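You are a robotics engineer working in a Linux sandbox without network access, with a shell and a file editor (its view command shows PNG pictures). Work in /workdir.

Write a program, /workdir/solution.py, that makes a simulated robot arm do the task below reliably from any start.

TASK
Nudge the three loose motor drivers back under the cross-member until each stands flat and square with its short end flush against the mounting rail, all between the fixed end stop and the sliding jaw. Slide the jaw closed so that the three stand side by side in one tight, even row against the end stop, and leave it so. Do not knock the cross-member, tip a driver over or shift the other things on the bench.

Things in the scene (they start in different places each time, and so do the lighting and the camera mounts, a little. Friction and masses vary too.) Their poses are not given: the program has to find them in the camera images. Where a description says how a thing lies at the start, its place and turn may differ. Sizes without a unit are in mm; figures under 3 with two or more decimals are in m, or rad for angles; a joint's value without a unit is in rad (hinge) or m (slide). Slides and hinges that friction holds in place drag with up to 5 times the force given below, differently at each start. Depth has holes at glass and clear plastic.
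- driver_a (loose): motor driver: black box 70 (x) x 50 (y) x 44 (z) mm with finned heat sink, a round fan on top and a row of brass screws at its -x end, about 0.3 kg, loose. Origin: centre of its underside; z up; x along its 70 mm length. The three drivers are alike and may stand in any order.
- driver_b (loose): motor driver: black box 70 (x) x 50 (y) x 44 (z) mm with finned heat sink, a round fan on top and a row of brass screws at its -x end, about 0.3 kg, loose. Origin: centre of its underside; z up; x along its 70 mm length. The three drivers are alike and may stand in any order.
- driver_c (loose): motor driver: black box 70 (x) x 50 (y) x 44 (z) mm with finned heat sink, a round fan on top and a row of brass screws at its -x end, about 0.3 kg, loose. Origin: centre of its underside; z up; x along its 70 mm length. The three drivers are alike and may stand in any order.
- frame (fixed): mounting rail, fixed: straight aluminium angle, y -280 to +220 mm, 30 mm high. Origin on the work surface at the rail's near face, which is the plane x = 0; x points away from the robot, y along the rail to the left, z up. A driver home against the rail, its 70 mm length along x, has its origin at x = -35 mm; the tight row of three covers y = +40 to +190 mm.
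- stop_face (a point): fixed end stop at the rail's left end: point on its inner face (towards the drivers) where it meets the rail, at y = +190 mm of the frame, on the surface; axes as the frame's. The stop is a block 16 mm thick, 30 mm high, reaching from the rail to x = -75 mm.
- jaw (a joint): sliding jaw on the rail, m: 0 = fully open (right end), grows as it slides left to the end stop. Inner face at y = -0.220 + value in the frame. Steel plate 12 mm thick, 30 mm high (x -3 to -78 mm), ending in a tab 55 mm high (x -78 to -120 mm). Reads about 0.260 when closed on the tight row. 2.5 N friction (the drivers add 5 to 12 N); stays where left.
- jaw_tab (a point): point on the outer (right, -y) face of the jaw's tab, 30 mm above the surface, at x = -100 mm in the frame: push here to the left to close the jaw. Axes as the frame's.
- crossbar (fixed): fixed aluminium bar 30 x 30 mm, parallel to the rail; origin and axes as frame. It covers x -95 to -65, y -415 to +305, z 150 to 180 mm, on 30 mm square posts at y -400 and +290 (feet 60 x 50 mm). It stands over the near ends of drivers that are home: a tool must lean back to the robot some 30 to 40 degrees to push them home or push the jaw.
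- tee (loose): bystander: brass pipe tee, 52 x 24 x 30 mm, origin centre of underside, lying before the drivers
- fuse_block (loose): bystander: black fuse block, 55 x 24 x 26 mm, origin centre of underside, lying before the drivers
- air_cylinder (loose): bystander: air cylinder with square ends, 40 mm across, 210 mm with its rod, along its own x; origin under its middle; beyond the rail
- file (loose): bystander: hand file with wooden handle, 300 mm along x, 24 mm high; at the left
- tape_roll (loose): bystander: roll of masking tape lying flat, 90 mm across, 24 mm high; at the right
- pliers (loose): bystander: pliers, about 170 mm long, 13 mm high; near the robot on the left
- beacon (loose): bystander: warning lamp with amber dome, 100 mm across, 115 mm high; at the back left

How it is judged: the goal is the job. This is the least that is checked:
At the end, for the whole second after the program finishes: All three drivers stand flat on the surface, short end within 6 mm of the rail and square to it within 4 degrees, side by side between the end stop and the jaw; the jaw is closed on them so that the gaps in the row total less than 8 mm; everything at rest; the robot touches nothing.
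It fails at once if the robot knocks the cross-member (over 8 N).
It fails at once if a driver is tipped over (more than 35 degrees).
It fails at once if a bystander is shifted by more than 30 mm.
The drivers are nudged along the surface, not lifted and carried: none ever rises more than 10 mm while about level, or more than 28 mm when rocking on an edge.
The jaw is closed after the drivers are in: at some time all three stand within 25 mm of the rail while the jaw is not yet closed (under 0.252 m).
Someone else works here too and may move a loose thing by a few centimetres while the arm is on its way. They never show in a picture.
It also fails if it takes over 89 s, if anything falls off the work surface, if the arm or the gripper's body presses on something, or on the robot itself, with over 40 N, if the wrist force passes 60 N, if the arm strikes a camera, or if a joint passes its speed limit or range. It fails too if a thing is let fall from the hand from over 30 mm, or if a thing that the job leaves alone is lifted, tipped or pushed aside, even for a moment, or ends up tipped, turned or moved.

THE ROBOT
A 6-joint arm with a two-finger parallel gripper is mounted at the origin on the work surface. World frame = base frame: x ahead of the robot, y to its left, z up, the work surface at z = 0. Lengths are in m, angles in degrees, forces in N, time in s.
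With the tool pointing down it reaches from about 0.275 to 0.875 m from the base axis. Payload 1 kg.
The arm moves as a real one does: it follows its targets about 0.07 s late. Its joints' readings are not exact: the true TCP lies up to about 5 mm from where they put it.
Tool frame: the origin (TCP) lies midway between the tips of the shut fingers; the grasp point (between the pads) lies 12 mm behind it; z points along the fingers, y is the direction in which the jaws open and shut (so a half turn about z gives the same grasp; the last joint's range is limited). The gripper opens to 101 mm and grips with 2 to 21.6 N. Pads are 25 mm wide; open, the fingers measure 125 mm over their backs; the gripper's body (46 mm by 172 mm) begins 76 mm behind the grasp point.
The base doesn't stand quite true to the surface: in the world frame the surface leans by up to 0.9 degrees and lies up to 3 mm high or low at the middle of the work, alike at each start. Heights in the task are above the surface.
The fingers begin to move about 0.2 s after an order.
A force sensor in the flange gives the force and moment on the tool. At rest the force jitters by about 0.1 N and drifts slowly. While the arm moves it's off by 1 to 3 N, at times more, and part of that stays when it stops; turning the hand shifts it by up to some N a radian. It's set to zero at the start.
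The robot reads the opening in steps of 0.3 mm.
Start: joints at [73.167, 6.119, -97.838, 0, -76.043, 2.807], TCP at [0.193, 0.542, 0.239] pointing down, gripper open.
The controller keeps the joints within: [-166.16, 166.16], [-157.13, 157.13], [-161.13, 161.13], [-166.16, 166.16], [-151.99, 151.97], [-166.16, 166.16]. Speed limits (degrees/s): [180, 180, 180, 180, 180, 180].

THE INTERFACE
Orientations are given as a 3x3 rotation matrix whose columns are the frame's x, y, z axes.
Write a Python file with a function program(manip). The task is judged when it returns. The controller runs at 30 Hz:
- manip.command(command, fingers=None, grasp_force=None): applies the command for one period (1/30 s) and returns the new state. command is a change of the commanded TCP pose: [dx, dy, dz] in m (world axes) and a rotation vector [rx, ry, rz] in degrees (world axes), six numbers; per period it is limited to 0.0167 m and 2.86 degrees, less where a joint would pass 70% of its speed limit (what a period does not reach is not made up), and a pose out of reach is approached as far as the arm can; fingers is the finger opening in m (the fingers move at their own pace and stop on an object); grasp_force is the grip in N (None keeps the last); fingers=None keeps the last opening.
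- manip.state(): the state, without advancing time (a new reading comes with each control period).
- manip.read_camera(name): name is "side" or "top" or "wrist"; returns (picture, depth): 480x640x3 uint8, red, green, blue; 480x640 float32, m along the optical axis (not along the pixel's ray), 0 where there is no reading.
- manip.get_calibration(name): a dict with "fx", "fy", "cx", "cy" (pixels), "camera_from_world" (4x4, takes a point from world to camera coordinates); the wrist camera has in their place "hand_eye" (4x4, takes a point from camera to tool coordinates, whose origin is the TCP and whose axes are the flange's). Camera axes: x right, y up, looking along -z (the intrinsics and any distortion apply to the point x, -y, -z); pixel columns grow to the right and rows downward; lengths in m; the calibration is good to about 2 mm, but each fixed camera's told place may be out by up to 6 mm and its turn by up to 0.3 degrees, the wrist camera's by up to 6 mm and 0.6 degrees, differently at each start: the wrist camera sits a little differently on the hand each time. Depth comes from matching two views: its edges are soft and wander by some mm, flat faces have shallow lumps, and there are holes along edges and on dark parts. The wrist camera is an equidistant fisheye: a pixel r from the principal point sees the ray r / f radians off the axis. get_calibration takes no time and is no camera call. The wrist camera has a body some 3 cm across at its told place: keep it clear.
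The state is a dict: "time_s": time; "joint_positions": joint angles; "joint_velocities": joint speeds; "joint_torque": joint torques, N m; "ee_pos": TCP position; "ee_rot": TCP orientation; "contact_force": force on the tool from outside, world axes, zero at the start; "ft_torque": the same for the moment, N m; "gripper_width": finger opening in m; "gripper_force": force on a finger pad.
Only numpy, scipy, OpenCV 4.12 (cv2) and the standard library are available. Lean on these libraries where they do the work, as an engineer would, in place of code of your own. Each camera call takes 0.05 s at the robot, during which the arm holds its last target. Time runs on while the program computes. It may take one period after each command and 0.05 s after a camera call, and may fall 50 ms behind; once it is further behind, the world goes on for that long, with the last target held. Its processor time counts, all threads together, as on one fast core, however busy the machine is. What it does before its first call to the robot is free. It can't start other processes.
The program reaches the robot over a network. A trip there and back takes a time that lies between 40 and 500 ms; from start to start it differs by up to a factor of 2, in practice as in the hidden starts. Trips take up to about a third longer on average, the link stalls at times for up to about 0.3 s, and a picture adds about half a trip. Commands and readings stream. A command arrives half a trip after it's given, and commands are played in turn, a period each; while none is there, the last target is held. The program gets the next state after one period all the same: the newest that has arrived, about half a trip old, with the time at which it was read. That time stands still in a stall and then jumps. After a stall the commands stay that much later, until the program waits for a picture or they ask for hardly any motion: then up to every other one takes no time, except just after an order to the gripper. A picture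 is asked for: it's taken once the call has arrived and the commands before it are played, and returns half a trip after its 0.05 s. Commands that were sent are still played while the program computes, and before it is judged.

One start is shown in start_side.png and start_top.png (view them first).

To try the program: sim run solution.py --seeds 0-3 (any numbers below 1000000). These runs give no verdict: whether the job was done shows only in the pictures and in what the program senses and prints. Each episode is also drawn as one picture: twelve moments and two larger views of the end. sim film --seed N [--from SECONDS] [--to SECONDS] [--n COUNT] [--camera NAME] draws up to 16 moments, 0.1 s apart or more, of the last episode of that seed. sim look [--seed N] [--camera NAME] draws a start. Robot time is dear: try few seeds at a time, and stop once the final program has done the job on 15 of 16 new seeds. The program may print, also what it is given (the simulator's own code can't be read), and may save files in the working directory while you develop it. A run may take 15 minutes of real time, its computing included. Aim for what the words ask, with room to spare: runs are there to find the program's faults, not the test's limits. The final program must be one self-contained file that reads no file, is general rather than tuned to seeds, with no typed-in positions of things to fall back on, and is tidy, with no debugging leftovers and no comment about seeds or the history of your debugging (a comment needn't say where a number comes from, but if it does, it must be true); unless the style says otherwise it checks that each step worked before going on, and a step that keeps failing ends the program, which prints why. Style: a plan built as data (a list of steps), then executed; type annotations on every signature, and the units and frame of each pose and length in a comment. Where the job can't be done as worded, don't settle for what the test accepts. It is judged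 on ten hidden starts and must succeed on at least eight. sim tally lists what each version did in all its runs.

View /workdir/start_side.png

View /workdir/start_top.png

```bash
cd /workdir; ls -la; sim --help; sim run --help; sim look --help; sim film --help; nproc; python3 -V; python3 -c "import matplotlib; print('mpl')"
```

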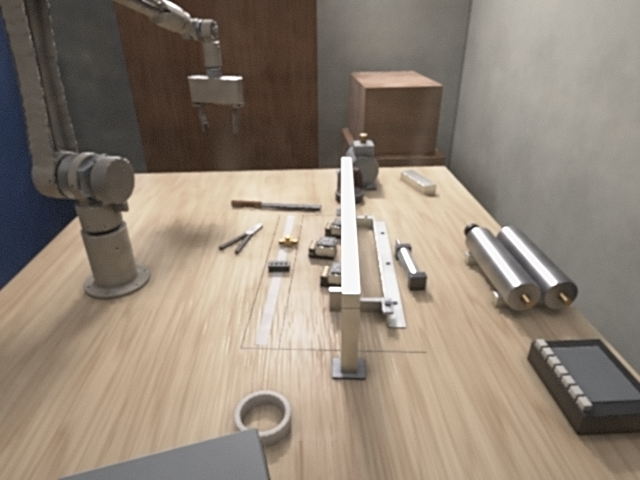

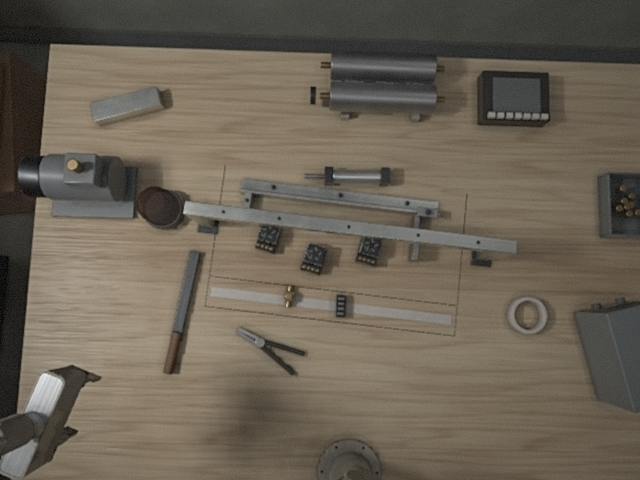

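```text
total 804
drwxr-xr-x  3 agent agent   4096 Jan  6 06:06 .
drwxr-xr-x 23 root  root    4096 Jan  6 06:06 ..
drwxr-xr-x  2 agent agent   4096 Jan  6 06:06 pics
-rw-r--r--  1 agent agent 397684 Jan  1  1970 start_side.png
-rw-r--r--  1 agent agent 406943 Jan  1  1970 start_top.png
usage: sim [-h] {run,look,film,tally} ...

positional arguments:
  {run,look,film,tally}

options:
  -h, --help            show this help message and exit
usage: sim run [-h] [--seeds SEEDS] [--film] program

positional arguments:
  program

options:
  -h, --help     show this help message and exit
  --seeds SEEDS
  --film
usage: sim look [-h] [--seed SEED] [--camera CAMERA]

options:
  -h, --help       show this help message and exit
  --seed SEED
  --camera CAMERA
usage: sim film [-h] [--seed SEED] [--from START] [--to STOP] [--n N]
                [--camera CAMERA]

options:
  -h, --help       show this help message and exit
  --seed SEED
  --from START
  --to STOP
  --n N
  --camera CAMERA
4
Python 3.13.15
Traceback (most recent call last):
  File "<string>", line 1, in <module>
    import matplotlib; print('mpl')
    ^^^^^^^^^^^^^^^^^
ModuleNotFoundError: No module named 'matplotlib'
```

```bash
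cd /workdir; mkdir -p data; cat > probe.py <<'E'
import numpy as np, pickle, time, os
def program(manip):
    d={}
    d['s0']=manip.state()
    for n in ['top','side','wrist']:
        d[n]=[manip.read_camera(n) for _ in range(2 if n!='wrist' else 1)]
        d[n+'_cal']=manip.get_calibration(n)
        print(n, manip.state()['time_s'], d[n+'_cal'])
    print(d['s0'])
    k=len(os.listdir('data'))
    pickle.dump(d,open(f'data/p{k}.pkl','wb'))
E
time sim run probe.py --seeds 0-3; ls data pics; sim tally
```

```text
seed 0: ran (2.15 s)
  peaks (forces smoothed over 0.04 s; joint_speed as a share of its limit): {'wrist_N': 0.35, 'joint_speed': 0.0}
  printed:
    top 0.2667 {'fx': 479.6159037308247, 'fy': 479.6159037308247, 'cx': 322.9175208871532, 'cy': 249.041160938304, 'camera_from_world': array([[-0.00735227, -0.99992239, -0.01005818,  0.07793529],
           [ 0.99624305, -0.00819243,  0.08621295, -0.51867982],
           [-0.08628866, -0.00938653,  0.99622596, -1.14612538],
           [ 0.        ,  0.        ,  0.        ,  1.        ]])}
    side 0.6333 {'fx': 437.7806693905564, 'fy': 437.7806693905564, 'cx': 319.2121068256415, 'cy': 240.3027913453173, 'camera_from_world': array([[ 0.99853832, -0.05359068,  0.00701813, -0.51456271],
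           [ 0.01746174,  0.44275898,  0.89647062, -0.08807028],
           [-0.05114981, -0.89503772,  0.4430476 , -1.06879916],
           [ 0.        ,  0.        ,  0.        ,  1.        ]])}
    wrist 0.8167 {'fx': 371.64829954431775, 'fy': 371.64829954431775, 'cx': 319.08806976070224, 'cy': 239.97814724588264, 'hand_eye': array([[-1.59666288e-04,  9.61852989e-01,  2.73566816e-01,
             7.25403221e-02],
           [ 9.99999986e-01,  1.66114363e-04, -4.06889061e-07,
            -7.08158758e-03],
           [-4.58347449e-05,  2.73566812e-01, -9.61853002e-01,
            -1.47652883e-01],
           [ 0.00000000e+00,  0.00000000e+00,  0.00000000e+00,
             1.00000000e+00]])}
    {'time_s': 0.0, 'joint_positions': array([ 73.16429598,   6.10152274, -98.65592836,   0.15015205,
           -76.04372752,   2.80758427]), 'joint_velocities': array([ 0.18809344,  0.13796217, -0.48011249,  0.05828974, -0.1461093 ,
           -0.0205195 ]), 'joint_torque': array([-2.46729788e-02, -1.71254392e+01,  1.35805441e+01, -6.24695501e-01,
           -8.87821069e-02,  7.07724102e-03]), 'ee_pos': array([0.19075095, 0.53576862, 0.23104717]), 'ee_rot': array([[ 0.33672948,  0.94157911, -0.00648383],
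           [ 0.94149599, -0.33678684, -0.01264602],
           [-0.01409089, -0.00184621, -0.99989901]]), 'contact_force': array([0., 0., 0.]), 'ft_torque': array([-7.72558691e-05, -1.08701476e-03,  6.57546533e-04]), 'gripper_force': 0.0, 'gripper_width': 0.10063}
seed 1: ran (2.21 s)
  peaks (forces smoothed over 0.04 s; joint_speed as a share of its limit): {'wrist_N': 0.35, 'joint_speed': 0.0}
  printed:
    top 0.3167 {'fx': 479.6159037308247, 'fy': 479.6159037308247, 'cx': 322.9175208871532, 'cy': 249.041160938304, 'camera_from_world': array([[-0.02011745, -0.99968815, -0.01479509,  0.09916071],
           [ 0.99518546, -0.02144221,  0.09563543, -0.51299553],
           [-0.09592285, -0.01279992,  0.99530647, -1.1634362 ],
           [ 0.        ,  0.        ,  0.        ,  1.        ]])}
    side 0.6917 {'fx': 437.7806693905564, 'fy': 437.7806693905564, 'cx': 319.2121068256415, 'cy': 240.3027913453173, 'camera_from_world': array([[ 0.9972561 , -0.06912231, -0.02650253, -0.5082284 ],
           [ 0.05506384,  0.45332659,  0.88964205, -0.110981  ],
           [-0.04947981, -0.88866029,  0.45588885, -1.06477712],
           [ 0.        ,  0.        ,  0.        ,  1.        ]])}
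    wrist 0.8667 {'fx': 371.64829954431775, 'fy': 371.64829954431775, 'cx': 319.08806976070224, 'cy': 239.97814724588264, 'hand_eye': array([[-1.59666288e-04,  9.61852989e-01,  2.73566816e-01,
             7.25404342e-02],
           [ 9.99999986e-01,  1.66114363e-04, -4.06889061e-07,
            -7.08240296e-03],
           [-4.58347449e-05,  2.73566812e-01, -9.61853002e-01,
            -1.47653958e-01],
           [ 0.00000000e+00,  0.00000000e+00,  0.00000000e+00,
             1.00000000e+00]])}
    {'time_s': 0.0, 'joint_positions': array([ 73.16437168,   6.10159212, -98.65603394,   0.15007669,
           -76.04370613,   2.80778452]), 'joint_velocities': array([ 0.03717316,  0.24435044, -0.44792379,  0.1400375 ,  0.27385474,
            0.16990724]), 'joint_torque': array([-2.06171175e-02, -1.71499650e+01,  1.35898010e+01, -6.21917929e-01,
           -6.81143405e-02,  1.70129919e-02]), 'ee_pos': array([0.1907504 , 0.53576806, 0.23104556]), 'ee_rot': array([[ 0.33673122,  0.94157849, -0.00648337],
           [ 0.94149533, -0.33678858, -0.01264896],
           [-0.01409351, -0.00184476, -0.99989898]]), 'contact_force': array([0., 0., 0.]), 'ft_torque': array([0.01259912, 0.00839893, 0.00474749]), 'gripper_force': 0.0, 'gripper_width': 0.10063}
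seed 2: ran (2.24 s)
  peaks (forces smoothed over 0.04 s; joint_speed as a share of its limit): {'wrist_N': 0.35, 'joint_speed': 0.0}
  printed:
    top 0.3833 {'fx': 479.6159037308247, 'fy': 479.6159037308247, 'cx': 322.9175208871532, 'cy': 249.041160938304, 'camera_from_world': array([[ 0.01459043, -0.99979691,  0.013902  ,  0.06721601],
           [ 0.99570513,  0.01579916,  0.09122327, -0.52275357],
           [-0.09142439,  0.0125113 ,  0.99573342, -1.17225573],
           [ 0.        ,  0.        ,  0.        ,  1.        ]])}
    side 0.725 {'fx': 437.7806693905564, 'fy': 437.7806693905564, 'cx': 319.2121068256415, 'cy': 240.3027913453173, 'camera_from_world': array([[ 0.99780887, -0.06524516,  0.01097861, -0.52256515],
           [ 0.02150918,  0.47680833,  0.87874409, -0.08828617],
           [-0.06256849, -0.8765825 ,  0.47716695, -1.06707363],
           [ 0.        ,  0.        ,  0.        ,  1.        ]])}
    wrist 0.9 {'fx': 371.64829954431775, 'fy': 371.64829954431775, 'cx': 319.08806976070224, 'cy': 239.97814724588264, 'hand_eye': array([[-1.59666288e-04,  9.61852989e-01,  2.73566816e-01,
             7.25385601e-02],
           [ 9.99999986e-01,  1.66114363e-04, -4.06889061e-07,
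            -7.08083810e-03],
           [-4.58347449e-05,  2.73566812e-01, -9.61853002e-01,
            -1.47656436e-01],
           [ 0.00000000e+00,  0.00000000e+00,  0.00000000e+00,
             1.00000000e+00]])}
    {'time_s': 0.0, 'joint_positions': array([ 73.16447358,   6.10159471, -98.65598525,   0.15014499,
           -76.0437885 ,   2.80784525]), 'joint_velocities': array([ 0.00995747,  0.10809042, -0.12277394,  0.22786321,  0.16810591,
           -0.18099479]), 'joint_torque': array([-2.46057892e-02, -1.71664515e+01,  1.35798132e+01, -6.25068355e-01,
           -8.70850060e-02, -1.38766257e-02]), 'ee_pos': array([0.19074909, 0.53576843, 0.23104594]), 'ee_rot': array([[ 0.33673081,  0.94157863, -0.00648464],
           [ 0.94149547, -0.33678818, -0.01264924],
           [-0.01409421, -0.00184587, -0.99989897]]), 'contact_force': array([0., 0., 0.]), 'ft_torque': array([-0.00019341,  0.00183038,  0.00138028]), 'gripper_force': 0.0, 'gripper_width': 0.10063}
seed 3: ran (2.62 s)
  peaks (forces smoothed over 0.04 s; joint_speed as a share of its limit): {'wrist_N': 0.35, 'joint_speed': 0.0}
  printed:
    top 0.4333 {'fx': 479.6159037308247, 'fy': 479.6159037308247, 'cx': 322.9175208871532, 'cy': 249.041160938304, 'camera_from_world': array([[ 0.02337932, -0.99950996, -0.02081479,  0.0886225 ],
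           [ 0.99785552,  0.02205725,  0.06162666, -0.5009484 ],
           [-0.06113734, -0.02221095,  0.99788221, -1.18449342],
           [ 0.        ,  0.        ,  0.        ,  1.        ]])}
    side 0.9917 {'fx': 437.7806693905564, 'fy': 437.7806693905564, 'cx': 319.2121068256415, 'cy': 240.3027913453173, 'camera_from_world': array([[ 0.99807508, -0.06150034,  0.00798992, -0.50049411],
           [ 0.02039997,  0.44723588,  0.89418337, -0.09506488],
           [-0.05856596, -0.89229915,  0.44762959, -1.04571348],
           [ 0.        ,  0.        ,  0.        ,  1.        ]])}
    wrist 1.25 {'fx': 371.64829954431775, 'fy': 371.64829954431775, 'cx': 319.08806976070224, 'cy': 239.97814724588264, 'hand_eye': array([[-1.59666288e-04,  9.61852989e-01,  2.73566816e-01,
             7.25398970e-02],
           [ 9.99999986e-01,  1.66114363e-04, -4.06889061e-07,
            -7.08121093e-03],
           [-4.58347449e-05,  2.73566812e-01, -9.61853002e-01,
            -1.47653398e-01],
           [ 0.00000000e+00,  0.00000000e+00,  0.00000000e+00,
             1.00000000e+00]])}
    {'time_s': 0.0, 'joint_positions': array([ 73.16440016,   6.10158109, -98.65606086,   0.15013638,
           -76.04360424,   2.80774463]), 'joint_velocities': array([-0.02598386,  0.31492172, -0.23767418,  0.27130676, -0.00724824,
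           -0.12974364]), 'joint_torque': array([-4.02597633e-02, -1.71941504e+01,  1.35755996e+01, -6.04085181e-01,
           -7.82591562e-02, -3.08621031e-03]), 'ee_pos': array([0.19074993, 0.53576855, 0.23104538]), 'ee_rot': array([[ 0.33673034,  0.9415788 , -0.00648389],
           [ 0.94149567, -0.3367877 , -0.01264724],
           [-0.01409206, -0.00184585, -0.999899  ]]), 'contact_force': array([0., 0., 0.]), 'ft_torque': array([-0.00991859,  0.00155352,  0.00756119]), 'gripper_force': 0.0, 'gripper_width': 0.10063}
4 run
data:
p0.pkl
p1.pkl
p2.pkl
p3.pkl

pics:
version 1, probe.py: 4 runs, on seeds 0-3; peak wrist force 0 N, highest fall 0 mm, largest shift of a thing to be left alone 0 mm
The program as it stands hasn't run.

real	0m17.197s
user	0m0.081s
sys	0m0.024s
```

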